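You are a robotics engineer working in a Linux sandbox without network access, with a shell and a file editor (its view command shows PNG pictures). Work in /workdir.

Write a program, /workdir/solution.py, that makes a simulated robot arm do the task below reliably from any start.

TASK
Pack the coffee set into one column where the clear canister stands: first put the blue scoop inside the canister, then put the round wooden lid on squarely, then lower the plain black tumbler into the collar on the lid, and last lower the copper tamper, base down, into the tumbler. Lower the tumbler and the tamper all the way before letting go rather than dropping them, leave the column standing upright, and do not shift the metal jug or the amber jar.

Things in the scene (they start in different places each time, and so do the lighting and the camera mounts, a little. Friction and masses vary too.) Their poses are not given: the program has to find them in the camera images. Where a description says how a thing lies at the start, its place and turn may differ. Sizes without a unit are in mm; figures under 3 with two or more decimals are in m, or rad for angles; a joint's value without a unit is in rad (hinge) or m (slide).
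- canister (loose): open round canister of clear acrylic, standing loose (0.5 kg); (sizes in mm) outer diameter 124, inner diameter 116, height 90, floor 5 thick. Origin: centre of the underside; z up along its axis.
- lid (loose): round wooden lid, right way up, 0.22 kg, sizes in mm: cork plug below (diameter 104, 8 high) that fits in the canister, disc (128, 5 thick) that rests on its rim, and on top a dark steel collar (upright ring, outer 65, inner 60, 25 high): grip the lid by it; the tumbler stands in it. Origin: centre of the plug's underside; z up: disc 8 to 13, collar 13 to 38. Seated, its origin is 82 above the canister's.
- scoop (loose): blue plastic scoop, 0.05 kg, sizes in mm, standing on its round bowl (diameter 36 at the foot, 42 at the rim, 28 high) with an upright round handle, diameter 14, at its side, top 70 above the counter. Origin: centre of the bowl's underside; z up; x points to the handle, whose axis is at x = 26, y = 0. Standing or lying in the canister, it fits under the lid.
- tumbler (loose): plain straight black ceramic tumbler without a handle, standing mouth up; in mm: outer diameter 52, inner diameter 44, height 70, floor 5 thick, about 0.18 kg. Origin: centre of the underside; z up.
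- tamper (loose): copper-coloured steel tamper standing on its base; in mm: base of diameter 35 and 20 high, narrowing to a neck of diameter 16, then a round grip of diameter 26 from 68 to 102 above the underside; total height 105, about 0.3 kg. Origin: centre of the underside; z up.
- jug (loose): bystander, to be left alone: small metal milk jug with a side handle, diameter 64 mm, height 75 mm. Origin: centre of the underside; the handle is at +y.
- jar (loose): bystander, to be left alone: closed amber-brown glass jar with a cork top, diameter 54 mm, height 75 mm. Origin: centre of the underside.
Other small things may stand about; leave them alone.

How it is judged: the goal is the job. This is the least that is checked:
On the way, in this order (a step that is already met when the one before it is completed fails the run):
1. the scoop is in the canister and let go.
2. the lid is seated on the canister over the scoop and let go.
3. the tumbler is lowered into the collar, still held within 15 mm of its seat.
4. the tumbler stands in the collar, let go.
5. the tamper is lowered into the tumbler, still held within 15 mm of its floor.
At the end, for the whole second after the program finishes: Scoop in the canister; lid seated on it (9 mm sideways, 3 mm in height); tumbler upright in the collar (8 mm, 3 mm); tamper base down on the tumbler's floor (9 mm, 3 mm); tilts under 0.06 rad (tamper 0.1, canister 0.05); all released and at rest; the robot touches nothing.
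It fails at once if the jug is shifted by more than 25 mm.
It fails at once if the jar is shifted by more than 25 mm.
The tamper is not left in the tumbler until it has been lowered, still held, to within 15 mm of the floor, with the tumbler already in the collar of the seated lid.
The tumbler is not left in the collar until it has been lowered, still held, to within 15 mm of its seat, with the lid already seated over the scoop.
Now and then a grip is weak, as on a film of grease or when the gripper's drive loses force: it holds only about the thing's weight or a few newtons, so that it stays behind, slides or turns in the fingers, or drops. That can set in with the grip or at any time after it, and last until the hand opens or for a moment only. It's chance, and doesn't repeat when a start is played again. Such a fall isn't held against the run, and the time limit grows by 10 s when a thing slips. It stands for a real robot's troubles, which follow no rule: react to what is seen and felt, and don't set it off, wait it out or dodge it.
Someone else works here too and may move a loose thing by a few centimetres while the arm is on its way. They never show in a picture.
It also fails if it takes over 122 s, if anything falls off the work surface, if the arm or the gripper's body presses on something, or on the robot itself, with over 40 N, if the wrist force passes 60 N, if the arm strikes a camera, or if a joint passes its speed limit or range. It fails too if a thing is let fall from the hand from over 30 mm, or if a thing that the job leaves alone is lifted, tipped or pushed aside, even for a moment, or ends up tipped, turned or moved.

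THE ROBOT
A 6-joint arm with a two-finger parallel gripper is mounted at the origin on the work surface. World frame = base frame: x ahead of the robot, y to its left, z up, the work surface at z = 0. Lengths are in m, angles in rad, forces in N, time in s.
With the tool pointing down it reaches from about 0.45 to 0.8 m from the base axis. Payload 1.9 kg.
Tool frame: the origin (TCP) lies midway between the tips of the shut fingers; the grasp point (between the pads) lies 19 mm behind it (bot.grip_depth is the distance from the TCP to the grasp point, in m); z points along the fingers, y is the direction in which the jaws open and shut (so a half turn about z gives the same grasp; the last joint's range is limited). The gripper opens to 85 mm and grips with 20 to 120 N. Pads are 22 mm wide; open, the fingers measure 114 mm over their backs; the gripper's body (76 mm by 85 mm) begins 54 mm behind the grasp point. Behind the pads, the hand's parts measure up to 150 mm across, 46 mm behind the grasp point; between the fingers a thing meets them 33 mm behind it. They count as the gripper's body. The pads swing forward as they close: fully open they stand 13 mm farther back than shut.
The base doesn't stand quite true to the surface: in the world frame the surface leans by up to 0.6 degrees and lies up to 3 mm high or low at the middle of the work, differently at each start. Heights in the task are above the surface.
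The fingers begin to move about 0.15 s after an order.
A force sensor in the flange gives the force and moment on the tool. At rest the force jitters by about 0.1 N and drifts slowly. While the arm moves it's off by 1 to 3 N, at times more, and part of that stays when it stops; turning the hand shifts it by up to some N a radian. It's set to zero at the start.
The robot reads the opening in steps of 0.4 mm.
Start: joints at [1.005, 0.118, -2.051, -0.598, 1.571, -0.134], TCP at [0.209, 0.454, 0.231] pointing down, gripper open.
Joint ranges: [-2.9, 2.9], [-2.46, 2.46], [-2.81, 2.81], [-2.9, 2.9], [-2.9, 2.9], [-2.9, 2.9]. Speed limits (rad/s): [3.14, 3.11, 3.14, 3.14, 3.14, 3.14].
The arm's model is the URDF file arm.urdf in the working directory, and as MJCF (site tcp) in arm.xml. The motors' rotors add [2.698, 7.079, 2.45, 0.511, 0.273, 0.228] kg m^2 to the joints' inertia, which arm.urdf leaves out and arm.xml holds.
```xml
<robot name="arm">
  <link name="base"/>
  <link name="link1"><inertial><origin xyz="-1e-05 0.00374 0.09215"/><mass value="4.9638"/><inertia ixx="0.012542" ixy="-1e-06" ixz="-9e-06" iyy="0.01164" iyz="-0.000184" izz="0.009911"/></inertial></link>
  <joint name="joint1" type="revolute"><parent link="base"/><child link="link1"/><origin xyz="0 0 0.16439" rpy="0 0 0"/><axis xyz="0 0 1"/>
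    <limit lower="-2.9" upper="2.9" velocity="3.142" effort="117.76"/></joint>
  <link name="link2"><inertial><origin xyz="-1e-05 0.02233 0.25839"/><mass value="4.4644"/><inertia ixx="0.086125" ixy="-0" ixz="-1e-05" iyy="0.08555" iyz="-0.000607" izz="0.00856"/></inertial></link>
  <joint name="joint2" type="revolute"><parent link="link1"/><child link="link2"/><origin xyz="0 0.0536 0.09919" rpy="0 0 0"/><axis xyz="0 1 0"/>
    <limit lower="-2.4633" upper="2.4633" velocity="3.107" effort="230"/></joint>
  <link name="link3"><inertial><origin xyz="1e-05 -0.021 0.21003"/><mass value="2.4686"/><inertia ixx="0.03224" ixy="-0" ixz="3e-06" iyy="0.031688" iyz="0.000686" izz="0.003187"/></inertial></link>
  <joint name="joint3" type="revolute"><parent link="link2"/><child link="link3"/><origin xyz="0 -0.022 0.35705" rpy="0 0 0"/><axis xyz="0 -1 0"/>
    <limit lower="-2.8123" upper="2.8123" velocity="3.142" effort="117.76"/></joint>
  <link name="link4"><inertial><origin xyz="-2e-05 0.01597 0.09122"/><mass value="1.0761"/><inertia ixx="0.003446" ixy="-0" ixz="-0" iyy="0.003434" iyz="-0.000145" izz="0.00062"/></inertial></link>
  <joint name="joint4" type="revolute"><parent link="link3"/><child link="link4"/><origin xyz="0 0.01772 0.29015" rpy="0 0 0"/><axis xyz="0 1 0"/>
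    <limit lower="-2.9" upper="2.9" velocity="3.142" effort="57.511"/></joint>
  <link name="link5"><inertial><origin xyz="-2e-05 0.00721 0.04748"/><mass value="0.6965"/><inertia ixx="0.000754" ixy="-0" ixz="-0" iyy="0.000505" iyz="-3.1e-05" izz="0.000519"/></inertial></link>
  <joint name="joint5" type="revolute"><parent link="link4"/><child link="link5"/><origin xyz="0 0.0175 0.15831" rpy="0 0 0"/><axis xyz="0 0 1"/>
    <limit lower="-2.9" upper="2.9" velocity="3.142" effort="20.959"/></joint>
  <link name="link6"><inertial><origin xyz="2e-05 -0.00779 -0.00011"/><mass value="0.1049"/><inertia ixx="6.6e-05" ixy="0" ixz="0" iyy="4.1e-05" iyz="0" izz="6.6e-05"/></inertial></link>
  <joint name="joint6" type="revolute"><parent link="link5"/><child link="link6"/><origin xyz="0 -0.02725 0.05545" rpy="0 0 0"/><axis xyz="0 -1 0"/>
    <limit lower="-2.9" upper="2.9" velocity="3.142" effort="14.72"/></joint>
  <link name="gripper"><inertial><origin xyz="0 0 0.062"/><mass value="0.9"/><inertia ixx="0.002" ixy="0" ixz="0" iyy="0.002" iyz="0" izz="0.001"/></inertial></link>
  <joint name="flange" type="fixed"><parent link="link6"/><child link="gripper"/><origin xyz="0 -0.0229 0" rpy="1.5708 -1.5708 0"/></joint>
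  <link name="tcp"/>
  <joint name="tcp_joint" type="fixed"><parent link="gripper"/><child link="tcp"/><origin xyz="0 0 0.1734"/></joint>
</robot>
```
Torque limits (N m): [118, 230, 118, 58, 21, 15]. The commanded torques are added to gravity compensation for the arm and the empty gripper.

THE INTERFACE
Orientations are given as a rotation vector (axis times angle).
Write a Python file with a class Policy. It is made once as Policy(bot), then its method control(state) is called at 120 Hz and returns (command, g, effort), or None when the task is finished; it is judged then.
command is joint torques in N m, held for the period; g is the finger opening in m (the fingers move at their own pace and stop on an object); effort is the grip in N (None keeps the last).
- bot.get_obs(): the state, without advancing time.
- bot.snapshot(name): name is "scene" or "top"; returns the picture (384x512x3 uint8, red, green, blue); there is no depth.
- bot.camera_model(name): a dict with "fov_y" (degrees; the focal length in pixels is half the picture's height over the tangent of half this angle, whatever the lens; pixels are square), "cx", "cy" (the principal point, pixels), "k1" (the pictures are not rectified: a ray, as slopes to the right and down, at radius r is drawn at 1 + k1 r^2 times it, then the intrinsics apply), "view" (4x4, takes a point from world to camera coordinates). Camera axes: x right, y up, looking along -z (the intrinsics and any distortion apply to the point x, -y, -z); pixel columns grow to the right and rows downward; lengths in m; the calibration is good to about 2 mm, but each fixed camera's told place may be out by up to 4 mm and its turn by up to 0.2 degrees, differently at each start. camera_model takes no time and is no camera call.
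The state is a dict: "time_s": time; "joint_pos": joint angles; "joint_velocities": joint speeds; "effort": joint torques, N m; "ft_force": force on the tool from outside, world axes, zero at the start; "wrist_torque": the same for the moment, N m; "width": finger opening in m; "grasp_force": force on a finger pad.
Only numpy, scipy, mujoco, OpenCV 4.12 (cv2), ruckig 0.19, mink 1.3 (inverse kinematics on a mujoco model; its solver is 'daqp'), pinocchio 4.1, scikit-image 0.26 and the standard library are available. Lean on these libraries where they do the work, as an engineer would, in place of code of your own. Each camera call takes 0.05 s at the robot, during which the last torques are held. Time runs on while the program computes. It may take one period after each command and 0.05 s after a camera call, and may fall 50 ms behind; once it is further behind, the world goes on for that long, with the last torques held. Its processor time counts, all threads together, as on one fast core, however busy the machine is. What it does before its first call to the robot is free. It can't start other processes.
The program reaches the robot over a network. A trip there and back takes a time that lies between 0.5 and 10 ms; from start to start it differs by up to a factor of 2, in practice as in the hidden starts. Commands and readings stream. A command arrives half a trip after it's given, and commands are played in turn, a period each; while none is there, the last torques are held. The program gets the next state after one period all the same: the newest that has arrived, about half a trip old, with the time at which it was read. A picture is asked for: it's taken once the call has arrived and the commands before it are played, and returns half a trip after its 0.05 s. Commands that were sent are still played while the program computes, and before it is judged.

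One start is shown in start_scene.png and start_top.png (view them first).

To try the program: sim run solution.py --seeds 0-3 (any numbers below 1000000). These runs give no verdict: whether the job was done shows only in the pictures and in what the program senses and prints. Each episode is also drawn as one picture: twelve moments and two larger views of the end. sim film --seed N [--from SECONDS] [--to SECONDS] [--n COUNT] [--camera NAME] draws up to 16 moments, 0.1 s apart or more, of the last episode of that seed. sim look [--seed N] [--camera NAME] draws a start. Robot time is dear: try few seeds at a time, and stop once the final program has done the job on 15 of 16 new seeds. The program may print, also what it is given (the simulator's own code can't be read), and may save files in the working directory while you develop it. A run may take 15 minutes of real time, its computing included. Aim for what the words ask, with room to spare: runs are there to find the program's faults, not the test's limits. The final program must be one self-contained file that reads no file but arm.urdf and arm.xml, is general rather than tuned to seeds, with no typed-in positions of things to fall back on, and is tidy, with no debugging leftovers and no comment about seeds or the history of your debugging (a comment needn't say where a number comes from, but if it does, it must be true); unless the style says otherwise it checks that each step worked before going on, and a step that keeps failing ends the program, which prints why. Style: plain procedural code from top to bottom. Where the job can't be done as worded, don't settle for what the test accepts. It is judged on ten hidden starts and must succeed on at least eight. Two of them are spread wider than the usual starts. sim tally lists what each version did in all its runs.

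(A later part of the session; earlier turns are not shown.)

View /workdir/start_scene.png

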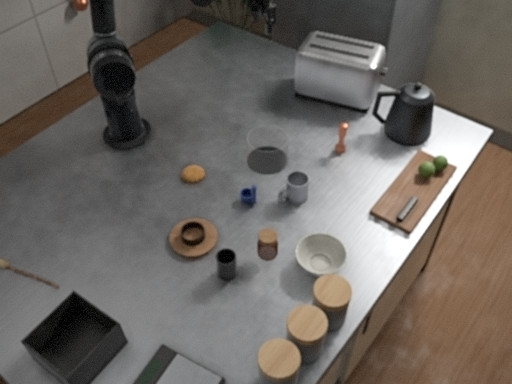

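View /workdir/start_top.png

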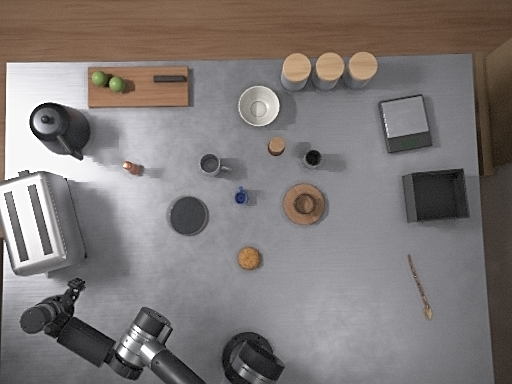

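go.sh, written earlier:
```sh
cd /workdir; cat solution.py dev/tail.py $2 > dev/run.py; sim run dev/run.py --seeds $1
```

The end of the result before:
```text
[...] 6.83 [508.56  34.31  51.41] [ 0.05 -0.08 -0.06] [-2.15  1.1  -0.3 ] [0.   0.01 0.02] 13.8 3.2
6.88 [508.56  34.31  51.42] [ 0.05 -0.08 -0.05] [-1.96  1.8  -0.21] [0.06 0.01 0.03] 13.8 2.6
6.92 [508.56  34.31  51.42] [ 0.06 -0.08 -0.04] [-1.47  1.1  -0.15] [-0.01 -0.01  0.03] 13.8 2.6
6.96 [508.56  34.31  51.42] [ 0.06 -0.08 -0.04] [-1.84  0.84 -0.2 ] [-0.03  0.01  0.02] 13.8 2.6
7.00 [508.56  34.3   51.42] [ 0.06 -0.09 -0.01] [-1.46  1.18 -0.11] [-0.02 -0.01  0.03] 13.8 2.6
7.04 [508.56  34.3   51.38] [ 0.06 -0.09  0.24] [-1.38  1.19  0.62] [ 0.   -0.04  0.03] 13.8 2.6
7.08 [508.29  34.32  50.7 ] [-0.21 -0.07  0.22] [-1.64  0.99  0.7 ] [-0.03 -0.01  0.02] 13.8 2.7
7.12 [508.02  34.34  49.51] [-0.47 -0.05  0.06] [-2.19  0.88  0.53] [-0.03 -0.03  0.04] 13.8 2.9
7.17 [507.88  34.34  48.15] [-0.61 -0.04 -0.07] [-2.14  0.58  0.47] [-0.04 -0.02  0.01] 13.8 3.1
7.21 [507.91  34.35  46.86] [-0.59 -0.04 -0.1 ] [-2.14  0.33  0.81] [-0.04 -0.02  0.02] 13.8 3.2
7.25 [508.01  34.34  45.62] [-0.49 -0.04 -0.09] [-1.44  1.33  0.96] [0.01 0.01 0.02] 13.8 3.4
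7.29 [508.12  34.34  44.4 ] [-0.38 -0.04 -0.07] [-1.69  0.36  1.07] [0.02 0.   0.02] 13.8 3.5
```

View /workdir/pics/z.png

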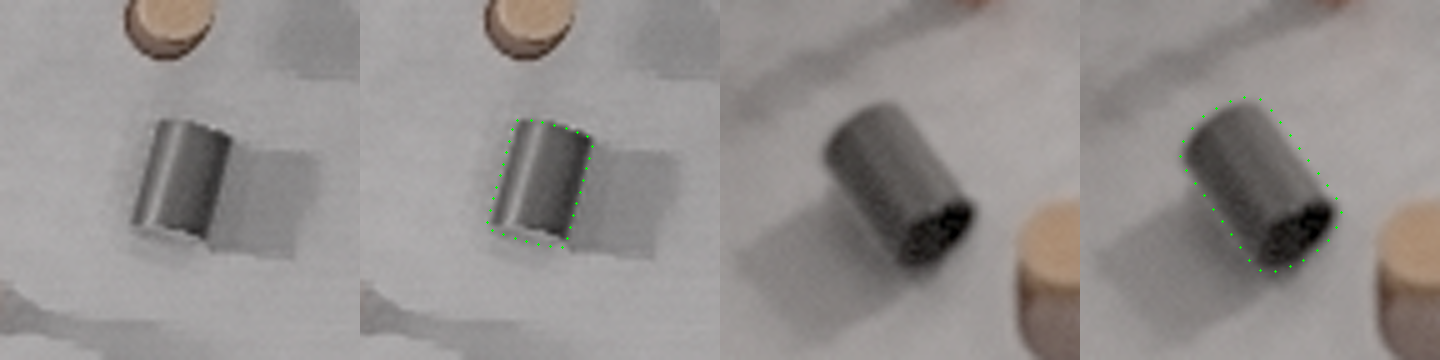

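```bash
cd /workdir; cat > dev/t10.py <<'E'
import sys,time; sys.path.insert(0,'dev')
from rp import *
np.set_printoptions(precision=2)
L=pickle.load(open('logs/00163.pkl','rb'))
load(L,L['looks'][0]); rig.things=L['looks'][1]['things']; rig.clutter=find_clutter(); rig.home=L['st'][0,1:7]
load(L,L['looks'][-1]); 
o=s.joints_if_clear; g=s.robot_gap; n=[0]
def rg(q,*a):
    r=g(q,*a); n[0]+=1
    if n[0]<40: print('   gap',q,r)
    return r
s.robot_gap=rg
def j(t,*a):
    r=o(t,*a)
    if n[0]<40: print(t.p,t.R[:,2],r)
    return r
s.joints_if_clear=j
try: print(plan_turn('tumbler',.076))
except Trouble as e: print(e)
E
python dev/t10.py | head -70
sed -i "s/^V=.*/V={'cur':MARKS['canister'],'a':[(c(62,0),'dark',1)],'b':[(c(61,0),'dark',.7),(c(57,90),'dark',.3)],'c':[(c(61,0),'dark',.5),(c(58,5),'dark',.25),(c(57,90),'dark',.25)],'d':[(c(60,0),'dark',.8),(c(57,90),'dark',.2)]}/" dev/t9.py; python dev/t9.py
```

```text
[ 0.54 -0.23  0.02] [-0.69  0.2  -0.7 ] None
   gap [-0.47  1.1  -0.82  0.44  1.44 -0.13] -0.0028561078189093363
[ 0.54 -0.23  0.02] [-0.69  0.2  -0.7 ] None
[ 0.54 -0.23  0.01] [-0.54  0.16 -0.83] None
   gap [-0.48  0.94 -1.2   0.02  1.46 -0.16] 0.0009526489095909967
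[ 0.54 -0.23  0.01] [-0.54  0.16 -0.83] None
[ 0.54 -0.23  0.01] [-0.42  0.12 -0.9 ] None
   gap [-0.49  0.86 -1.43 -0.28  1.48 -0.18] 0.005413018485330632
[ 0.54 -0.23  0.01] [-0.42  0.12 -0.9 ] [-0.49  0.86 -1.43 -0.28  1.48 -0.18]
   gap [-0.49  0.66 -1.28  0.08  1.48 -0.18] 0.0783276867427542
[ 0.54 -0.23  0.15] [-0.42  0.12 -0.9 ] [-0.49  0.66 -1.28  0.08  1.48 -0.18]
   gap [ 0.82  0.19 -1.95 -0.51  1.56 -0.14] 0.1135242918445566
   gap [ 0.63  0.25 -1.86 -0.43  1.55 -0.15] 0.1037571641596563
   gap [ 0.45  0.32 -1.76 -0.34  1.54 -0.15] 0.0932714170168745
   gap [ 0.26  0.39 -1.66 -0.26  1.53 -0.16] 0.08487012541416529
   gap [ 0.07  0.46 -1.57 -0.18  1.52 -0.17] 0.1158326616362616
   gap [-0.11  0.52 -1.47 -0.09  1.5  -0.17] 0.10030001443991851
   gap [-0.3   0.59 -1.38 -0.01  1.49 -0.18] 0.09111741770194395
[ 0.41 -0.18  0.04] [-0.82  0.37 -0.43] None
[ 0.41 -0.19  0.04] [-0.86 -0.25 -0.43] None
[ 0.42 -0.18  0.04] [-0.39  0.81 -0.43] None
[ 0.44 -0.21  0.04] [-0.81  0.39 -0.43] None
[ 0.44 -0.22  0.04] [-0.87 -0.23 -0.43] None
[ 0.44 -0.2   0.04] [-0.37  0.82 -0.43] None
[ 0.44 -0.23  0.04] [-0.8   0.42 -0.43] None
[ 0.44 -0.24  0.04] [-0.88 -0.19 -0.43] None
[ 0.44 -0.23  0.04] [-0.34  0.84 -0.43] None
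[ 0.36 -0.23  0.04] [-0.76  0.48 -0.43] None
[ 0.36 -0.24  0.04] [-0.89 -0.12 -0.43] None
[ 0.37 -0.23  0.04] [-0.27  0.86 -0.43] None
[ 0.49 -0.21  0.04] [-0.83  0.35 -0.43] None
[ 0.49 -0.22  0.04] [-0.86 -0.26 -0.43] None
[ 0.49 -0.2   0.04] [-0.41  0.8  -0.43] None
[ 0.36 -0.26  0.04] [-0.74  0.52 -0.43] None
[ 0.36 -0.26  0.04] [-0.9  -0.08 -0.43] None
[ 0.37 -0.25  0.04] [-0.23  0.87 -0.43] None
[ 0.51 -0.21  0.04] [-0.83  0.34 -0.43] None
[ 0.51 -0.22  0.04] [-0.86 -0.28 -0.43] None
[ 0.52 -0.2   0.04] [-0.42  0.8  -0.43] None
[ 0.46 -0.28  0.04] [-0.77  0.47 -0.43] None
[ 0.46 -0.29  0.04] [-0.89 -0.14 -0.43] None
[ 0.47 -0.28  0.04] [-0.29  0.85 -0.43] None
[ 0.51 -0.26  0.04] [-0.8   0.4  -0.43] None
[ 0.51 -0.27  0.04] [-0.88 -0.21 -0.43] None
[ 0.52 -0.25  0.04] [-0.36  0.83 -0.43] None
[ 0.44 -0.31  0.04] [-0.74  0.52 -0.43] None
[ 0.44 -0.31  0.04] [-0.9  -0.08 -0.43] None
[ 0.45 -0.3   0.04] [-0.23  0.87 -0.43] None
[ 0.36 -0.3   0.04] [-0.69  0.58 -0.43] None
[ 0.36 -0.31  0.04] [-0.9  -0.   -0.43] None
[ 0.37 -0.3   0.04] [-0.16  0.89 -0.43] None
[ 0.54 -0.26  0.04] [-0.81  0.39 -0.43] None
[ 0.54 -0.27  0.04] [-0.87 -0.23 -0.43] None
[ 0.54 -0.25  0.04] [-0.37  0.82 -0.43] None
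[ 0.44 -0.33  0.04] [-0.72  0.54 -0.43] None
[ 0.44 -0.34  0.04] [-0.9  -0.05 -0.43] None
[ 0.45 -0.33  0.04] [-0.2   0.88 -0.43] None
[ 0.56 -0.14  0.04] [-0.88  0.21 -0.43] None
[ 0.56 -0.14  0.04] [-0.81 -0.4  -0.43] None
[ 0.57 -0.13  0.04] [-0.53  0.73 -0.43] None
[ 0.54 -0.09  0.04] [-0.89  0.14 -0.43] None
[ 0.54 -0.1   0.04] [-0.77 -0.46 -0.43] None
[ 0.54 -0.08  0.04] [-0.59  0.68 -0.43] None
[ 0.41 -0.35  0.04] [-0.68  0.59 -0.43] None
[ 0.41 -0.36  0.04] [-0.9   0.01 -0.43] None
[ 0.42 -0.35  0.04] [-0.15  0.89 -0.43] None
[ 0.54 -0.06  0.04] [-0.89  0.1  -0.43] None
[ 0.54 -0.07  0.04] [-0.75 -0.5  -0.43] None
[ 0.54 -0.05  0.04] [-0.62  0.66 -0.43] None
[ 0.46 -0.36  0.04] [-0.71  0.55 -0.43] None
cur [-2.05  1.88] [1.49 1.96] top dev [-0.27 -0.01] [0.33 0.42] [0.5  0.39]
a [1.14 0.38] [1.45 2.73] top dev [0.31 0.02] [1.02 1.28] [0.6  0.48]
b [-0.35  0.68] [1.5  2.63] top dev [0.12 0.47] [0.33 0.63] [0.53 0.39]
c [-0.92  0.82] [1.33 2.21] top dev [-0.1  -0.31] [0.33 0.4 ] [0.48 0.36]
d [0.26 0.03] [1.22 2.39] top dev [ 0.15 -0.31] [0.55 0.76] [0.5  0.38]
```

```bash
cd /workdir; PYTHONPATH=dev python - <<'E'
from ed import *
rep('''[(cylinder(62, 0, 5), "dark", 0.5), (circle(58, 5), "dark", 0.25), (circle(57, 90), "dark", 0.25)]''','''[(circle(60, 0), "dark", 0.6), (circle(58, 5), "dark", 0.15), (circle(57, 90), "dark", 0.25)]''')
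rep("for aside in (0.0, 0.7, -0.7):","for aside in (-0.7, 0.7, -1.15, 1.15, 0.0):")
rep("JOINT_LIMIT - 0.1).all()","JOINT_LIMIT - 0.03).all()")
E
cat > dev/t11.py <<'E'
import sys,time,collections; sys.path.insert(0,'dev')
from t5 import *
np.set_printoptions(precision=2)
rs=np.random.RandomState(0); C=collections.Counter(); T=[]
for f in sorted(glob.glob('data/g*.pkl'))[:10]:
    start(f); base=dict(rig.things)
    for name in ('scoop','tumbler','tamper'):
      for k in range(4):
        rig.things=dict(base); rig.packed=[]
        for n in JOBS:
            if n==name: break
            rig.things[n]=seat_pose(n); rig.packed.append(n)
        del rig.things[name]
        sp=free_spots(np.array([.55,0,0]),.065); p=sp[rs.randint(len(sp))]
        pitch,roll=LYING[name][0]; rig.things[name]=resting(name,rot(UP*rs.rand()*6.28)@rot([0,pitch,0])@rot(UP*roll),p)
        out=[]
        for step in range(3):
            t=time.time()
            try: grip,a,b=plan_turn(name,JOBS[name].width+.024)
            except Trouble: out.append('fail'); T.append(time.time()-t); break
            T.append(time.time()-t)
            at=rig.things[name]; tb=tool_pose(b); Q=tb.R@grip.R.T
            new=pose(tb.p+Q@(at.p-grip.p),Q@at.R)
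            if not is_lying(new): out.append('up%.1f'%np.arccos(-grip.R[2,2])); break
            out.append('lay'); rig.things[name]=resting(name,new.R,middle(name,new))
        C[name,'-'.join(out)]+=1
for k in sorted(C): print(k,C[k])
print(np.percentile(T,[50,90,100]))
E
time python dev/t11.py
```

```text
('scoop', 'fail') 8
('scoop', 'lay-fail') 2
('scoop', 'lay-lay-lay') 1
('scoop', 'lay-lay-up0.6') 1
('scoop', 'lay-up0.6') 3
('scoop', 'lay-up0.8') 7
('scoop', 'up0.5') 2
('scoop', 'up0.6') 9
('scoop', 'up0.8') 7
('tamper', 'fail') 2
('tamper', 'lay-lay-up0.6') 1
('tamper', 'lay-up0.8') 11
('tamper', 'up0.5') 5
('tamper', 'up0.6') 8
('tamper', 'up0.8') 13
('tumbler', 'fail') 5
('tumbler', 'lay-up0.6') 2
('tumbler', 'lay-up0.8') 9
('tumbler', 'up0.5') 3
('tumbler', 'up0.6') 9
('tumbler', 'up0.8') 12
[0.03 1.92 7.43]

real	1m52.567s
user	1m52.798s
sys	0m0.195s
```

```bash
cd /workdir; PYTHONPATH=dev python - <<'E'
from ed import *
rep('''        for pieces, kind, weight in MARKS[name]:
''','''        for pieces, kind, weight in MARKS[name]:
            if np.ptp(pieces[0][:, 2]) < MM and at.R[:, 2] @ unit(camera.eye - centre) < 0.2:
                continue  # a mouth that is turned away
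''')
rep('''        if height() < inside:''','''        if height() < inside:''')
rep("    inside = job.rim - 0.003","    inside = job.rim - 0.004")
rep('''(0.01 if name == "scoop" else 0.005)''','''job.slack''')
between("# Per thing to pack","def pad_setback",'''# Per thing to pack: where the TCP takes it (own frame), its width there, the spare opening on approach,
# what it goes on, the heights on that of its seat and of the rim to pass, and how far from the seat's
# height a touch still counts as seated.
JOBS = {name: SimpleNamespace(at=np.array(at), width=width, spare=spare, on=on, seat=seat, rim=rim, slack=slack)
        for name, at, width, spare, on, seat, rim, slack in [
            ("scoop", (0.026, 0, 0.046), 0.014, 0.030, "canister", 0.005, 0.090, 0.010),
            ("lid", (0, 0, 0.013), 0.065, 0.020, "canister", 0.082, 0.090, 0.003),
            ("tumbler", (0, 0, 0.037), 0.052, 0.018, "lid", 0.013, 0.038, 0.005),
            ("tamper", (0, 0, 0.074), 0.026, 0.020, "tumbler", 0.005, 0.070, 0.005)]}


''')
E
cat > dev/tip.py <<'E'

# dev test: tip things over on the counter
def _pick(name):
    for _ in range(3):
        try:
            yield from pick(name); return
        except Trouble as t:
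            print(t); yield from relocate(name)
def _tip(name):
    yield from _pick(name)
    yield from rise(0.13)
    spot=free_spots(np.array([.55,0,0]),0.12)[0]
    h=np.arctan2(spot[1],spot[0])+np.random.uniform(-.9,.9)
    y=easiest_yaw(h+np.pi/2,spot)[0]
    yield from travel(arc(tool_pose(rig.goal).p,at_height(spot,.2)),pointing_down(y),.3)
    R=rot(np.cross(UP,[np.cos(h),np.sin(h),0])*dict(scoop=1.0,tumbler=.9,tamper=.6)[name])@pointing_down(y)
    yield from move(at_height(spot,.2),R,speed=.05)
    yield from lower_to_surface()
    yield from rise(.1)
    yield from relocate(name)
def _spin(name,a):
    at=rig.things[name]; c=middle(name,at); rig.opening=.085
    y=easiest_yaw(np.arctan2(at.R[1,2],at.R[0,2])+np.pi/2,c,a)[0]
    yield from travel(arc(tool_pose(rig.goal).p,at_height(c,.15)),pointing_down(y),.5)
    yield from move(c-UP*.015)
    yield from take_hold(name,at)
    yield from rise(.005)
    yield from move(tool_pose(rig.goal).p,pointing_down(y+a))
    yield from feel_down(.008,.03)
    yield from let_go()
    note('PRINT true axis',rig.things[name].R[:,2])
    yield from relocate(name)
_pack=pack
def pack(name):
    if name in TIP: yield from _tip(name)
    yield from _pack(name)
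TIP=('scoop','tamper')
E
cat dev/tip.py - > dev/tip2.py <<'E'
def do_job():
    try:
        yield from first_survey()
        rig.first_poses = {name: pose(at.p, at.R) for name, at in rig.things.items()}
        rig.things['lid'],lid=rig.things['lid'],None
        yield from _tip('tumbler')
        for k in range(3):
            yield from _spin('tumbler',1.1)
        for k in range(3):
            if is_lying(rig.things['tumbler']):
                yield from turn_up('tumbler'); yield from relocate('tumbler')
    except Trouble as t: print(t)
E
mv logs/* old; sh dev/go.sh 10 dev/tip.py;  sh dev/go.sh 11,7 dev/tip2.py; grep -hE "PRINT|contact|options|turn|  z | z \[|grip " logs/*.txt | awk '!/ z \[/ || $(NF-1)>0.42' | cut -c1-150
```

```text
seed 10: stopped at 132.01 s: out of time (132.01 s, 10.96 s of it while the program computed)
  peaks (forces smoothed over 0.04 s; joint_speed as a share of its limit): {'wrist_N': 29.33, 'joint_speed': 0.61}
  printed:
    26.1 Trying again: the scoop is slipping.
    112.4 Trying again: the fingers did not close on the tamper.
    120.7 Trying again: the fingers did not close on the tamper.
    128.4 Trying again: the fingers did not close on the tamper.
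seed 10 drawn, picture: /workdir/pics/film_38_10.png
1 run
seed 11: ran (57.05 s, 3.54 s of it while the program computed)
  peaks (forces smoothed over 0.04 s; joint_speed as a share of its limit): {'wrist_N': 9.21, 'joint_speed': 0.61}
  printed:
    55.8 the grip on the tumbler is weak
    log 00163
seed 7: ran (13.82 s, 1.77 s of it while the program computed)
  peaks (forces smoothed over 0.04 s; joint_speed as a share of its limit): {'wrist_N': 8.18, 'joint_speed': 0.61}
  printed:
    12.5 the pose at [ 0.68 -0.23  0.2 ] is out of reach
    log 15795
seed 7 drawn, picture: /workdir/pics/film_40_7.png
seed 11 drawn, picture: /workdir/pics/film_40_11.png
2 run
6.09 grip tumbler 0.051 21.917
18.51 options 
      [ 323.2  -372.59   25.86] z [-0.08  1.    0.  ] 0.67 0.80 
22.51 grip tumbler 0.052 19.468
24.41 PRINT true axis [-0.93  0.38  0.  ]
28.59 options 
      [ 320.61 -345.35   -0.14] z [-0.  0.  1.] 0.44 2.00 
      [ 282.97 -325.43   25.71] z [ 0.93 -0.38  0.  ] 0.66 1.40 
      [ 282.89 -326.35   25.86] z [ 0.93 -0.36  0.  ] 0.66 1.40 
      [ 279.81 -352.     25.88] z [ 1.   -0.08  0.  ] 0.47 1.40 
32.60 grip tumbler 0.052 19.410
34.50 PRINT true axis [ 0.74  0.67 -0.  ]
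38.68 options 
      [ 340.94 -316.74   25.89] z [-0.79 -0.61 -0.  ] 0.65 0.80 
      [ 340.64 -316.09   25.86] z [-0.78 -0.63  0.  ] 0.65 0.80 
      [ 340.74 -316.19   25.86] z [-0.78 -0.63  0.  ] 0.65 0.80 
42.65 grip tumbler 0.052 19.301
44.55 PRINT true axis [ 0.21 -0.98 -0.  ]
48.77 options 
      [ 315.15 -369.37   25.92] z [-0.21  0.98 -0.  ] 0.67 0.80 
      [ 316.02 -369.3    25.85] z [-0.24  0.97  0.  ] 0.67 0.80 
      [ 314.98 -381.35   25.87] z [-0.16  0.99  0.  ] 0.45 0.80 
48.77 turn 0.450 1 [-0.87 -0.13 -2.46 -1.18  1.38  0.42] [-1.19  0.61 -1.39  0.67  1.9   0.17]
55.16 grip tumbler 0.052 19.672
55.75 PRINT the grip on the tumbler is weak
9.41 grip tumbler 0.052 21.043
12.53 PRINT the pose at [ 0.68 -0.23  0.2 ] is out of reach
```

```bash
cd /workdir; python dev/v2.py 00163 tumbler 18 28 38 48; python dev/tr.py 00163 54 55.9 8; sim film --seed 10 --from 16 --to 32 --n 16; sed -i "s/if c is None or len(_LOG\['st'\])%1500==0 and False:/if c is None or st['time_s']>120.5:\n            c=None/" dev/tail.py
```

View /workdir/pics/z.png

View /workdir/pics/film_38_10.png

```text
54.01 [ 305.84 -326.97   38.01] [ 0.14  0.13 -0.  ] [-1.49  8.39 -1.37] [0.23 0.07 0.02] 75.8 0.0
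54.08 [ 305.84 -326.98   35.35] [0.15 0.12 0.  ] [-1.29  7.59 -1.38] [0.22 0.06 0.04] 75.8 0.0
54.14 [ 305.84 -326.97   32.67] [ 0.14  0.14 -0.01] [-1.29  7.19 -1.3 ] [0.25 0.07 0.01] 75.8 0.0
54.21 [ 305.85 -326.97   30.01] [ 0.15  0.14 -0.  ] [-1.57  7.58 -1.49] [0.25 0.08 0.03] 75.8 0.0
54.27 [ 305.85 -326.99   27.35] [0.15 0.13 0.  ] [-1.56  7.96 -1.82] [0.23 0.06 0.04] 75.8 0.0
54.34 [ 305.84 -326.98   24.67] [ 0.14  0.14 -0.01] [-1.57  8.37 -1.05] [0.25 0.07 0.03] 75.8 0.0
54.41 [ 305.84 -326.97   22.  ] [ 0.14  0.15 -0.02] [-1.88  8.46 -0.99] [0.24 0.06 0.01] 75.8 0.0
54.48 [ 305.85 -326.99   19.34] [ 0.15  0.14 -0.  ] [-1.02  8.1  -0.93] [0.24 0.05 0.01] 75.8 0.0
54.54 [ 305.84 -326.99   16.67] [ 0.14  0.14 -0.01] [-1.81  7.73 -1.38] [0.23 0.06 0.04] 75.8 0.0
54.61 [ 305.85 -326.99   14.14] [ 0.15  0.14 -0.03] [-1.51  7.32 -1.63] [0.24 0.06 0.03] 75.8 0.0
54.67 [ 305.86 -327.     12.65] [ 0.15  0.14 -0.01] [-1.42  6.93 -1.37] [0.24 0.06 0.03] 75.8 0.0
54.74 [ 305.86 -327.     12.34] [ 0.15  0.14 -0.01] [-1.62  7.32 -1.03] [0.25 0.06 0.02] 75.8 0.0
54.81 [ 305.86 -326.99   12.34] [ 0.15  0.14 -0.01] [-1.66  7.39 -1.2 ] [0.24 0.07 0.03] 75.8 0.0
54.88 [ 305.85 -327.     12.34] [ 0.15  0.14 -0.01] [-1.41  7.64 -1.24] [0.24 0.07 0.02] 75.8 0.0
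54.94 [ 305.86 -327.     12.35] [ 0.15  0.13 -0.  ] [-1.58  7.2  -1.04] [0.24 0.06 0.02] 72.7 0.0
55.01 [ 305.86 -327.     12.35] [ 0.15  0.13 -0.  ] [-1.81  7.43 -0.93] [0.23 0.06 0.02] 63.3 0.0
55.08 [ 305.86 -327.     12.35] [0.15 0.14 0.01] [-2.07  8.28  0.34] [ 0.2   0.23 -0.03] 53.4 3.1
55.14 [ 305.87 -327.12   12.59] [0.17 0.01 0.24] [-0.51  7.67  5.56] [-0.22 -0.23  0.1 ] 52.3 19.7
55.21 [ 305.87 -327.12   12.59] [0.17 0.01 0.23] [-0.67  7.72  5.53] [-0.23 -0.25  0.1 ] 52.3 19.7
55.27 [ 305.84 -327.11   12.59] [ 0.14  0.02 -0.09] [-1.28  7.73 -3.05] [0.38 0.08 0.03] 51.9 22.8
55.34 [ 305.96 -327.29   13.92] [ 0.25 -0.16  0.14] [-2.66  7.93 -1.64] [ 0.25  0.13 -0.  ] 52.7 5.8
55.41 [ 306.01 -327.35   15.77] [ 0.31 -0.22  0.34] [-1.6   6.89 -1.64] [0.25 0.12 0.01] 52.7 1.9
55.48 [ 305.98 -327.31   17.39] [ 0.28 -0.17  0.34] [-1.75  8.14 -1.56] [0.23 0.1  0.01] 52.7 2.4
55.54 [ 305.92 -327.24   18.33] [ 0.21 -0.11  0.26] [-2.21  8.07 -1.5 ] [ 0.2   0.14 -0.01] 52.3 4.1
55.61 [ 305.94 -327.21   18.62] [ 0.23 -0.08  0.28] [ 0.03  8.22 -0.97] [ 0.27 -0.12  0.15] 50.3 8.1
55.67 [ 305.9  -327.22   18.61] [ 0.2  -0.09  0.26] [-1.51  7.38 -1.97] [0.22 0.11 0.01] 50.7 5.2
55.74 [ 305.9  -327.23   18.62] [ 0.2  -0.1   0.27] [-1.32  7.81 -1.78] [0.23 0.11 0.  ] 50.7 4.6
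picture: /workdir/pics/part_1_10.png
```

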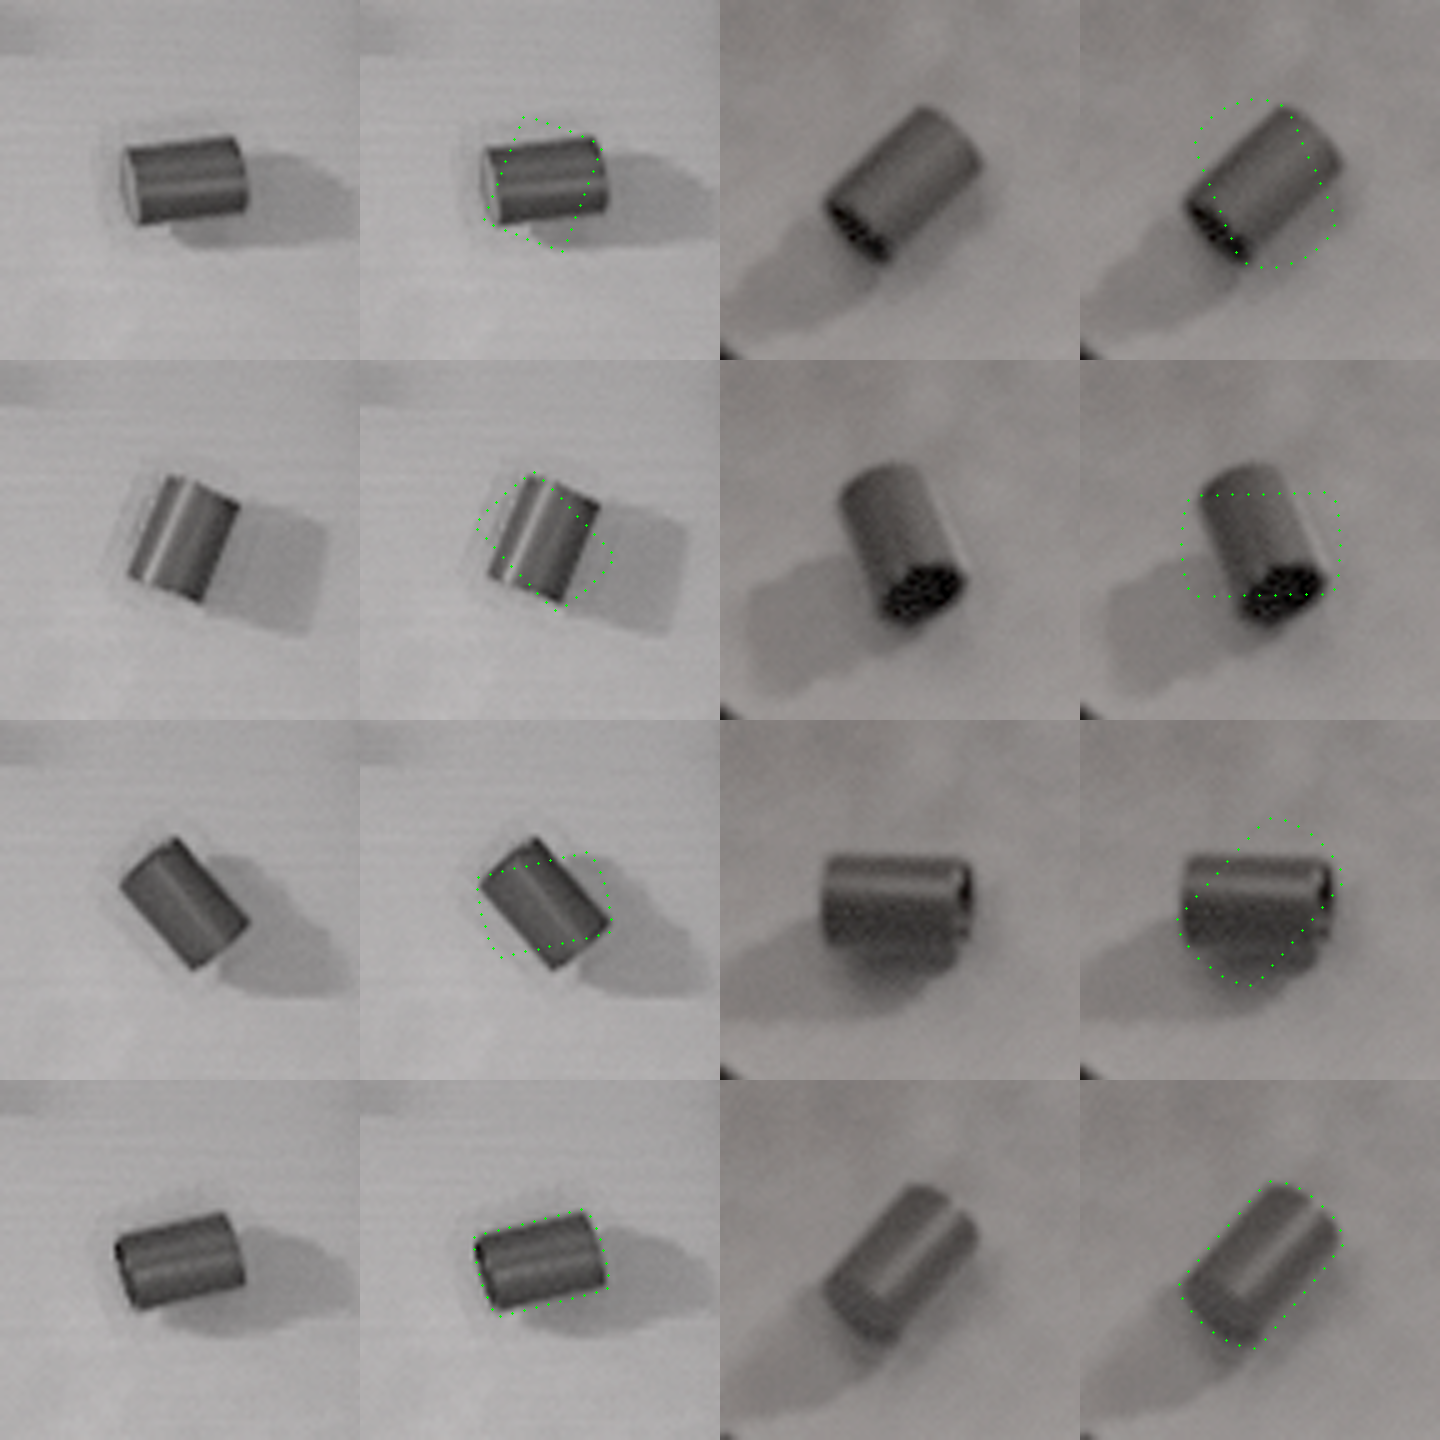

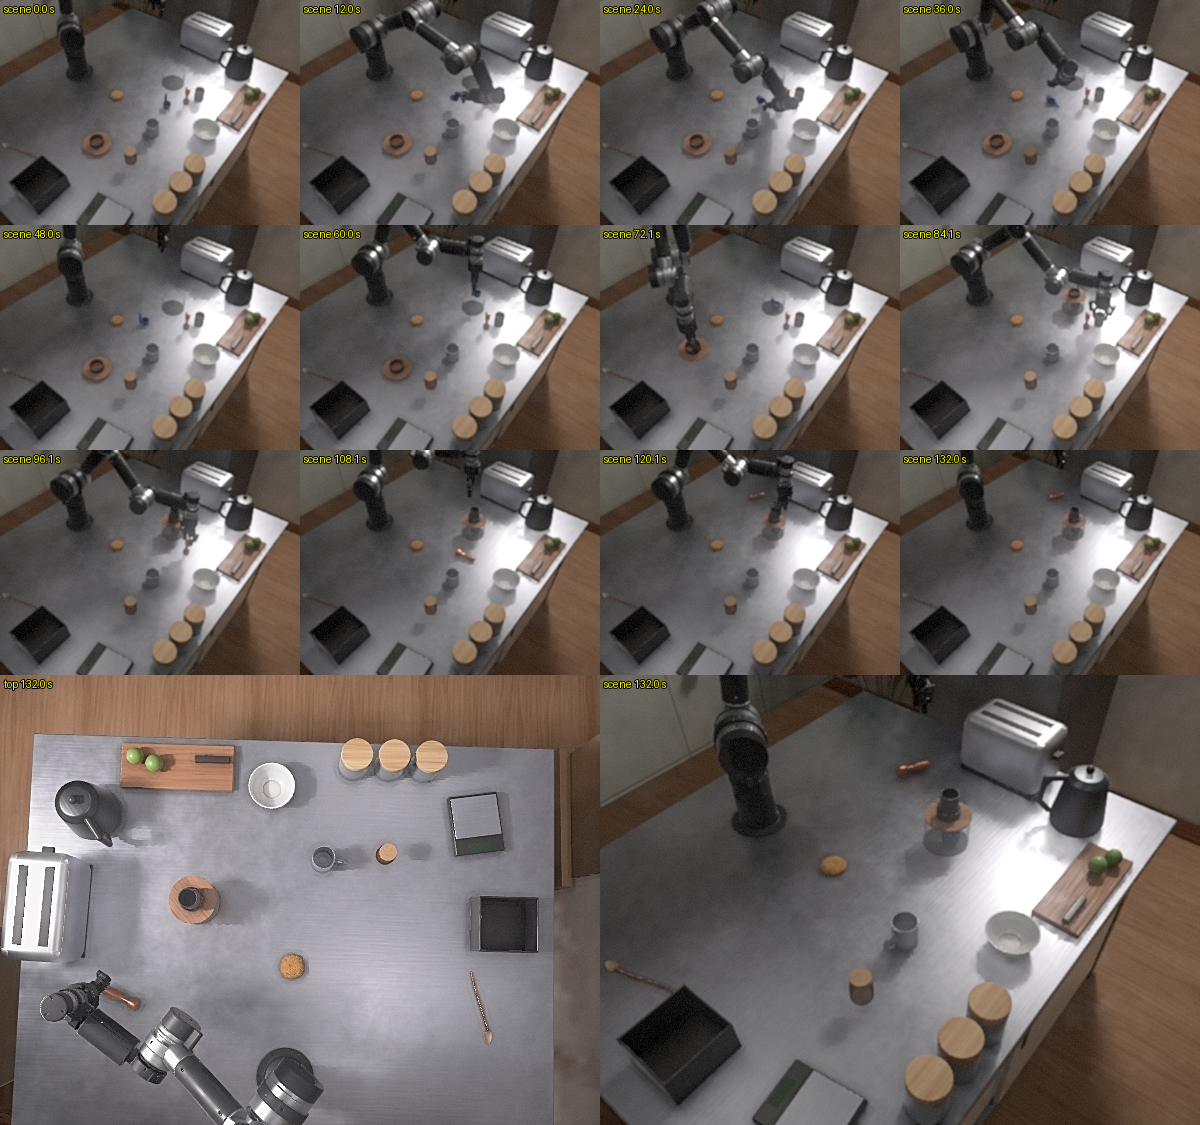

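```bash
cd /workdir; sim film --seed 10 --from 102 --to 117 --n 16
```

View /workdir/pics/part_1_10.png

View /workdir/pics/part_2_10.png

```text
picture: /workdir/pics/part_2_10.png
```

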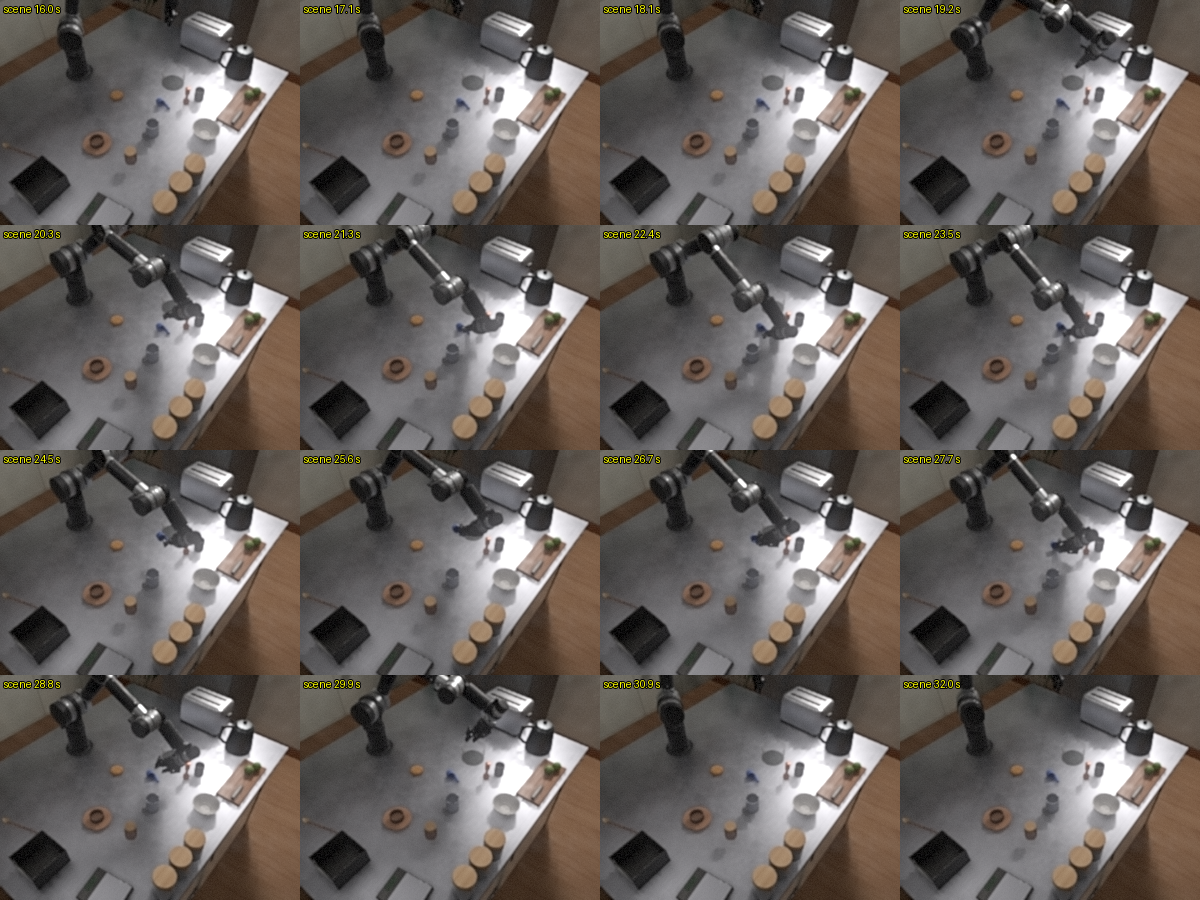

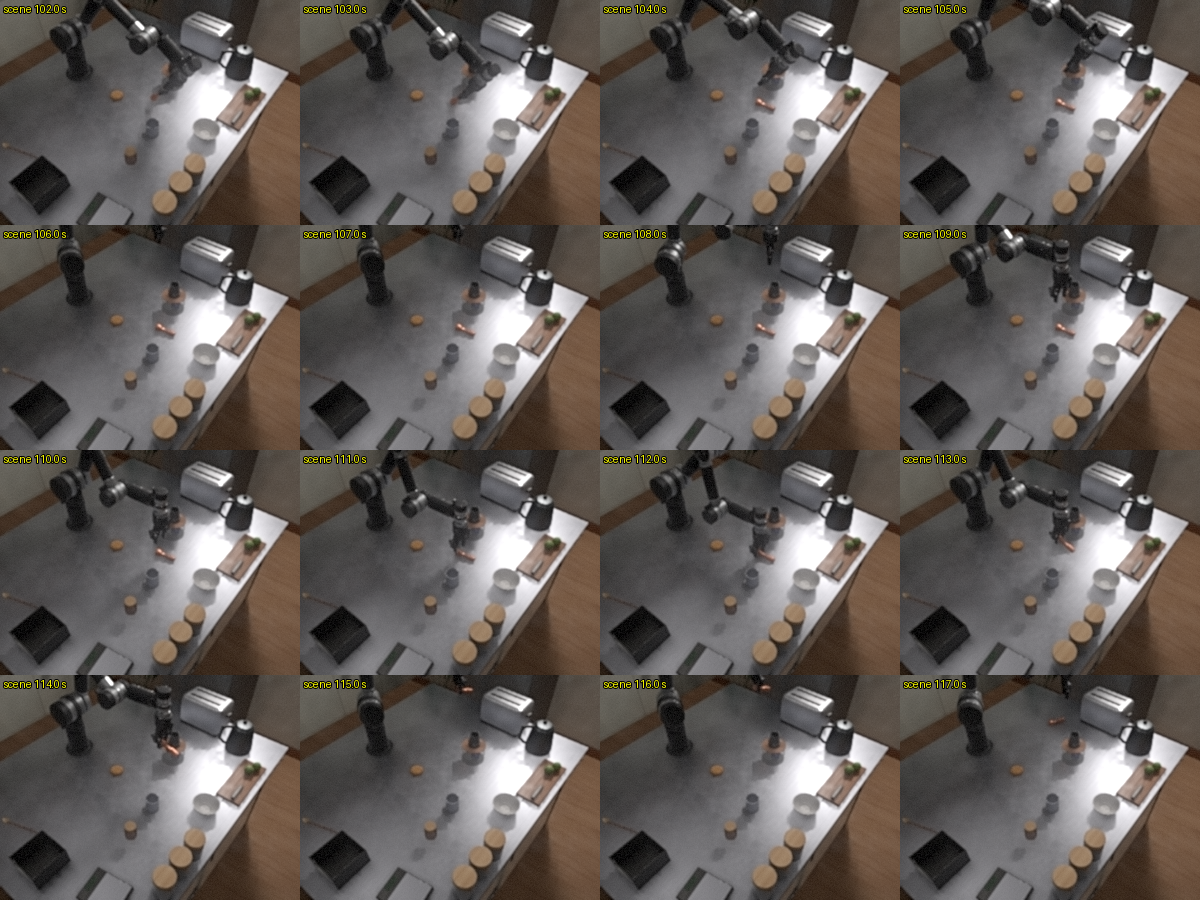

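```bash
cd /workdir; PYTHONPATH=dev python - <<'E'
from ed import *
rep('''            if np.ptp(pieces[0][:, 2]) < MM and at.R[:, 2] @ unit(camera.eye - centre) < 0.2:
                continue  # a mouth that is turned away
''','''            if is_lying(at) and np.ptp(pieces[0][:, 2]) < MM:
                continue  # the mouth of a lying thing may be turned away
''')
between("def refit","def resting",'''def spun(name, at, angle):
    centre = middle(name, at)
    return pose(centre + rot(UP * angle) @ (at.p - centre), rot(UP * angle) @ at.R)


def mouth_evidence(at):
    """Positive if the lying tumbler's mouth is where the pose has it: the mouth shows black, the base grey."""
    evidence = 0.0
    for view, camera in rig.cameras.items():
        centre = middle("tumbler", at)
        facing = at.R[:, 2] @ unit(camera.eye - centre)
        patch = grid(0.01, 0.005, at.R[:, :2])
        end, wall = (sample(rig.views[view]["dark"], project(camera, p + patch)[None]).mean()
                     for p in (centre + np.sign(facing) * 0.035 * at.R[:, 2], centre))
        note("mouth", view, facing, end / wall)
        evidence += facing * abs(facing) * np.clip(0.6 - end / wall, -0.3, 0.3)
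    return evidence


def refit(name, at, reach):
    """Fit in both cameras, and over turns about the vertical if those change the thing's look."""
    masks = clear_masks(name, at, CAMERAS)
    best = fit(name, at, reach, masks)
    if name == "scoop" or is_lying(at):
        rough = sorted((fit(name, spun(name, best, a), 0.012, masks) for a in np.arange(16) * np.pi / 8), key=score_of)
        fine = [fit(name, spun(name, f, a), 0.004, masks) for f in rough[-3:] for a in (-0.16, -0.08, 0, 0.08, 0.16)]
        best = max(fine, key=score_of)
    if name == "tumbler" and is_lying(at) and mouth_evidence(best) < 0:
        best = fit(name, spun(name, best, np.pi), 0.002, masks)
    return best


''')
rep("def spun(",'''def score_of(found):
    return found.score


def spun(''')
rep("max(options, key=lambda f: f.score)","max(options, key=score_of)")
rep('''    yield from set_fingers(0.0)
    note("grip"''','''    opening = rig.opening
    yield from set_fingers(0.0)
    note("grip"''')
rep('''> 0.005:
        raise Trouble(f"the fingers did not''','''> 0.005:
        yield from set_fingers(opening)
        raise Trouble(f"the fingers did not''')
E
cat > dev/t12.py <<'E'
import sys,time; sys.path.insert(0,'dev')
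from rp import *
np.set_printoptions(precision=2)
def again(f,name,ts,show=('options','mouth')):
    L=pickle.load(open(f,'rb')); load(L,L['looks'][0]); rig.first_view=rig.views['top']; rig.first_poses=L['looks'][1]['things']
    for t in ts:
        k=min(L['looks'],key=lambda k:abs(k['state']['time_s']-t)); load(L,k)
        s.note=lambda *w: print(*w) if w[0] in show else None
        t0=time.time()
        for _ in find_again(name): pass
        a=rig.things[name]; print('=>',t,a.p,a.R[:,2],a.score,time.time()-t0)
if __name__=='__main__': again(sys.argv[1],sys.argv[2],map(float,sys.argv[3:]))
E
python dev/t12.py logs/00163.pkl tumbler 18 28 38 48 | grep -E "=>|mouth" | grep -B2 "=>"
cat dev/tip.py - > dev/tip3.py <<'E'
def do_job():
    try:
        yield from first_survey()
        rig.first_poses = {name: pose(at.p, at.R) for name, at in rig.things.items()}
        for n in ('tamper','tumbler','scoop'):
            try: yield from _tip(n)
            except Trouble as t: print('tip',t); yield from relocate(n)
            for k in range(3):
                if is_lying(rig.things[n]):
                    try: yield from turn_up(n)
                    except Trouble as t: print(t)
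                    yield from relocate(n)
            print(n,'axis',rig.things[n].R[:,2])
    except Trouble as t: print(t)
E
sed -i 's/free_spots(np.array(\[.55,0,0\]),0.12)/free_spots(np.array([.5,0,0]),0.09)/' dev/tip*.py
mv logs/* old; sh dev/go.sh 10,11 dev/tip3.py; grep -hE "PRINT|contact|options|turn|  z | z \[|grip " logs/*.txt | awk '!/ z \[/ || $(NF-1)>0.45' | cut -c1-150
```

```text
seed 10: ran (87.0 s, 9.61 s of it while the program computed)
  peaks (forces smoothed over 0.04 s; joint_speed as a share of its limit): {'wrist_N': 9.13, 'joint_speed': 0.61}
  printed:
    18.1 the tamper lies where the hand cannot stand it up
    19.4 the tamper lies where the hand cannot stand it up
    20.7 the tamper lies where the hand cannot stand it up
    22.1 tamper axis [ 0.99  0.16 -0.05]
    71.2 tumbler axis [-0. -0.  1.]
    78.3 tip the pose at [0.65 0.07 0.2 ] is out of reach
    85.6 scoop axis [ 0. -0.  1.]
    log 39681
seed 11: ran (70.02 s, 9.38 s of it while the program computed)
  peaks (forces smoothed over 0.04 s; joint_speed as a share of its limit): {'wrist_N': 10.68, 'joint_speed': 0.61}
  printed:
    18.5 the tamper lies where the hand cannot stand it up
    19.9 the tamper lies where the hand cannot stand it up
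    21.2 the tamper lies where the hand cannot stand it up
    22.5 tamper axis [ 0.97  0.23 -0.05]
    53.7 tumbler axis [-0.  0.  1.]
    60.9 tip the pose at [ 0.62 -0.07  0.2 ] is out of reach
    68.6 scoop axis [-0. -0.  1.]
    log 00163
seed 10 drawn, picture: /workdir/pics/film_42_10.png
seed 11 drawn, picture: /workdir/pics/film_42_11.png
2 run
8.75 grip tamper 0.025 20.850
18.54 options 
      [431.62 -99.87  -0.42] z [-0.  0.  1.] 0.54 2.00 
      [437.6  -99.5   -0.42] z [-0.  0.  1.] 0.46 2.00 
      [ 423.3  -100.62    7.82] z [0.56 0.08 0.83] 0.50 2.00 
      [ 420.59 -106.79   18.14] z [ 0.97  0.23 -0.05] 0.72 2.00 
18.54 PRINT the tamper lies where the hand cannot stand it up
19.88 options 
      [431.62 -99.57  -0.42] z [-0.  0.  1.] 0.53 2.00 
      [437.6  -99.    -0.42] z [-0.  0.  1.] 0.46 2.00 
      [ 420.59 -106.59   18.14] z [ 0.97  0.23 -0.05] 0.72 2.00 
      [ 420.59 -106.79   18.14] z [ 0.97  0.23 -0.05] 0.72 2.00 
      [ 423.05 -103.15   18.14] z [ 0.99  0.16 -0.05] 0.69 2.00 
19.88 PRINT the tamper lies where the hand cannot stand it up
21.18 options 
      [431.62 -99.87  -0.42] z [-0.  0.  1.] 0.53 2.00 
      [437.6  -99.5   -0.42] z [-0.  0.  1.] 0.47 2.00 
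      [ 420.59 -106.49   18.14] z [ 0.97  0.23 -0.05] 0.72 2.00 
      [ 420.59 -106.79   18.14] z [ 0.97  0.23 -0.05] 0.72 2.00 
      [ 423.05 -102.85   18.14] z [ 0.99  0.16 -0.05] 0.69 2.00 
21.18 PRINT the tamper lies where the hand cannot stand it up
22.51 options 
      [431.62 -99.87  -0.42] z [-0.  0.  1.] 0.53 2.00 
      [496.42 -89.17  -0.4 ] z [-0.  0.  1.] 0.46 2.00 
      [437.6  -99.    -0.42] z [-0.  0.  1.] 0.46 2.00 
      [ 420.39 -106.69   18.14] z [ 0.97  0.23 -0.05] 0.73 2.00 
      [ 420.09 -106.59   18.14] z [ 0.97  0.23 -0.05] 0.73 2.00 
22.51 PRINT tamper axis [ 0.97  0.23 -0.05]
26.83 grip tumbler 0.051 21.963
36.93 options 
      [491.56 134.27  25.31] z [-0.97 -0.23  0.  ] 0.65 0.80 
      [453.13  70.1   25.34] z [0.31 0.95 0.  ] 0.47 0.76 
36.93 turn 0.450 1 [ 0.1  -0.08 -2.47 -1.26  1.63 -0.12] [ 0.43  1.02 -0.44  1.14  1.02 -0.3 ]
42.51 grip tumbler 0.052 20.534
53.67 options 
      [511.51 185.25  -0.76] z [-0.  0.  1.] 0.59 1.94 
      [511.43 184.81   1.22] z [0. 0. 1.] 0.58 1.95 
      [526.79 165.02  25.24] z [-0.59  0.81  0.  ] 0.51 0.75 
53.67 PRINT tumbler axis [-0.  0.  1.]
58.33 grip scoop 0.013 21.225
60.92 PRINT tip the pose at [ 0.62 -0.07  0.2 ] is out of reach
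68.59 options 
      [ 625.65 -102.69   -0.33] z [-0. -0.  1.] 0.70 2.00 
      [ 625.9  -102.83    0.34] z [-0. -0.  1.] 0.70 2.00 
      [ 636.04 -114.24   20.01] z [-0.71  0.71  0.02] 0.52 2.00 
68.59 PRINT scoop axis [-0. -0.  1.]
8.30 grip tamper 0.025 21.621
18.15 options 
      [464.48   9.88   0.23] z [-0. -0.  1.] 0.52 2.00 
      [540.88  18.08   0.37] z [-0. -0.  1.] 0.46 2.00 
      [453.99  -0.29  18.88] z [ 0.97  0.23 -0.05] 0.71 2.00 
18.15 PRINT the tamper lies where the hand cannot stand it up
19.37 options 
      [464.48   9.88   0.23] z [-0. -0.  1.] 0.52 2.00 
      [540.88  18.08   0.37] z [-0. -0.  1.] 0.46 2.00 
      [453.99  -0.29  18.88] z [ 0.97  0.23 -0.05] 0.71 2.00 
      [453.99  -0.29  18.88] z [ 0.97  0.23 -0.05] 0.71 2.00 
19.37 PRINT the tamper lies where the hand cannot stand it up
20.73 options 
      [464.48   9.88   0.23] z [-0. -0.  1.] 0.53 2.00 
      [453.99  -0.29  18.88] z [ 0.97  0.23 -0.05] 0.71 2.00 
      [453.99  -0.29  18.88] z [ 0.97  0.23 -0.05] 0.71 2.00 
      [452.85   3.85  18.88] z [ 0.99  0.16 -0.05] 0.71 2.00 
20.73 PRINT the tamper lies where the hand cannot stand it up
22.09 options 
      [464.48   9.88   0.23] z [-0. -0.  1.] 0.52 2.00 
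      [452.85   3.85  18.88] z [ 0.99  0.16 -0.05] 0.71 2.00 
      [454.09  -0.29  18.88] z [ 0.97  0.23 -0.05] 0.71 2.00 
      [452.85   3.85  18.88] z [ 0.99  0.16 -0.05] 0.71 2.00 
22.09 PRINT tamper axis [ 0.99  0.16 -0.05]
28.63 grip tumbler 0.050 22.401
39.53 options 
      [ 453.32 -128.21   25.77] z [ 0.81 -0.59  0.  ] 0.62 0.80 
39.53 turn 0.000 -1 [-0.44  0.34 -2.13 -0.9   1.57  0.19] [-0.51 -0.05 -1.96 -0.34  1.57  0.54]
44.59 grip tumbler 0.053 18.961
54.52 options 
      [ 418.23 -126.83   26.43] z [ 0.57 -0.82  0.  ] 0.62 0.80 
      [ 418.93 -126.11   25.68] z [ 0.52 -0.85  0.  ] 0.62 0.80 
54.52 turn 0.800 -1 [-0.63  0.52 -1.47  0.34  1.85  0.28] [-0.2   0.35 -1.61  0.27  1.13  2.64]
59.69 grip tumbler 0.053 20.672
71.22 options 
      [ 430.55 -108.08   -0.22] z [-0. -0.  1.] 0.64 2.00 
      [ 431.87 -109.08    4.96] z [-0. -0.  1.] 0.64 2.00 
      [ 448.85 -126.05   25.84] z [-0.71  0.71  0.  ] 0.47 0.80 
71.22 PRINT tumbler axis [-0. -0.  1.]
75.78 grip scoop 0.013 21.148
78.31 PRINT tip the pose at [0.65 0.07 0.2 ] is out of reach
85.56 options 
      [647.39  52.87   0.65] z [ 0. -0.  1.] 0.63 2.00 
      [647.39  52.67   0.65] z [ 0. -0.  1.] 0.63 2.00 
      [647.01  52.8   -0.16] z [ 0.   -0.01  1.  ] 0.63 2.00 
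85.56 PRINT scoop axis [ 0. -0.  1.]
Traceback (most recent call last):
  File "/workdir/dev/t12.py", line 12, in <module>
    if __name__=='__main__': again(sys.argv[1],sys.argv[2],map(float,sys.argv[3:]))
                             ~~~~~^^^^^^^^^^^^^^^^^^^^^^^^^^^^^^^^^^^^^^^^^^^^^^^^^
  File "/workdir/dev/t12.py", line 10, in again
    for _ in find_again(name): pass
             ~~~~~~~~~~^^^^^^
  File "/workdir/solution.py", line 703, in find_again
    yield servo()
          ~~~~~^^
  File "/workdir/solution.py", line 193, in servo
    rig.integral = np.clip(rig.integral + 4 * BANDWIDTH ** 2 * error * DT, -8, 8)
                           ^^^^^^^^^^^^
AttributeError: 'types.SimpleNamespace' object has no attribute 'integral'
```

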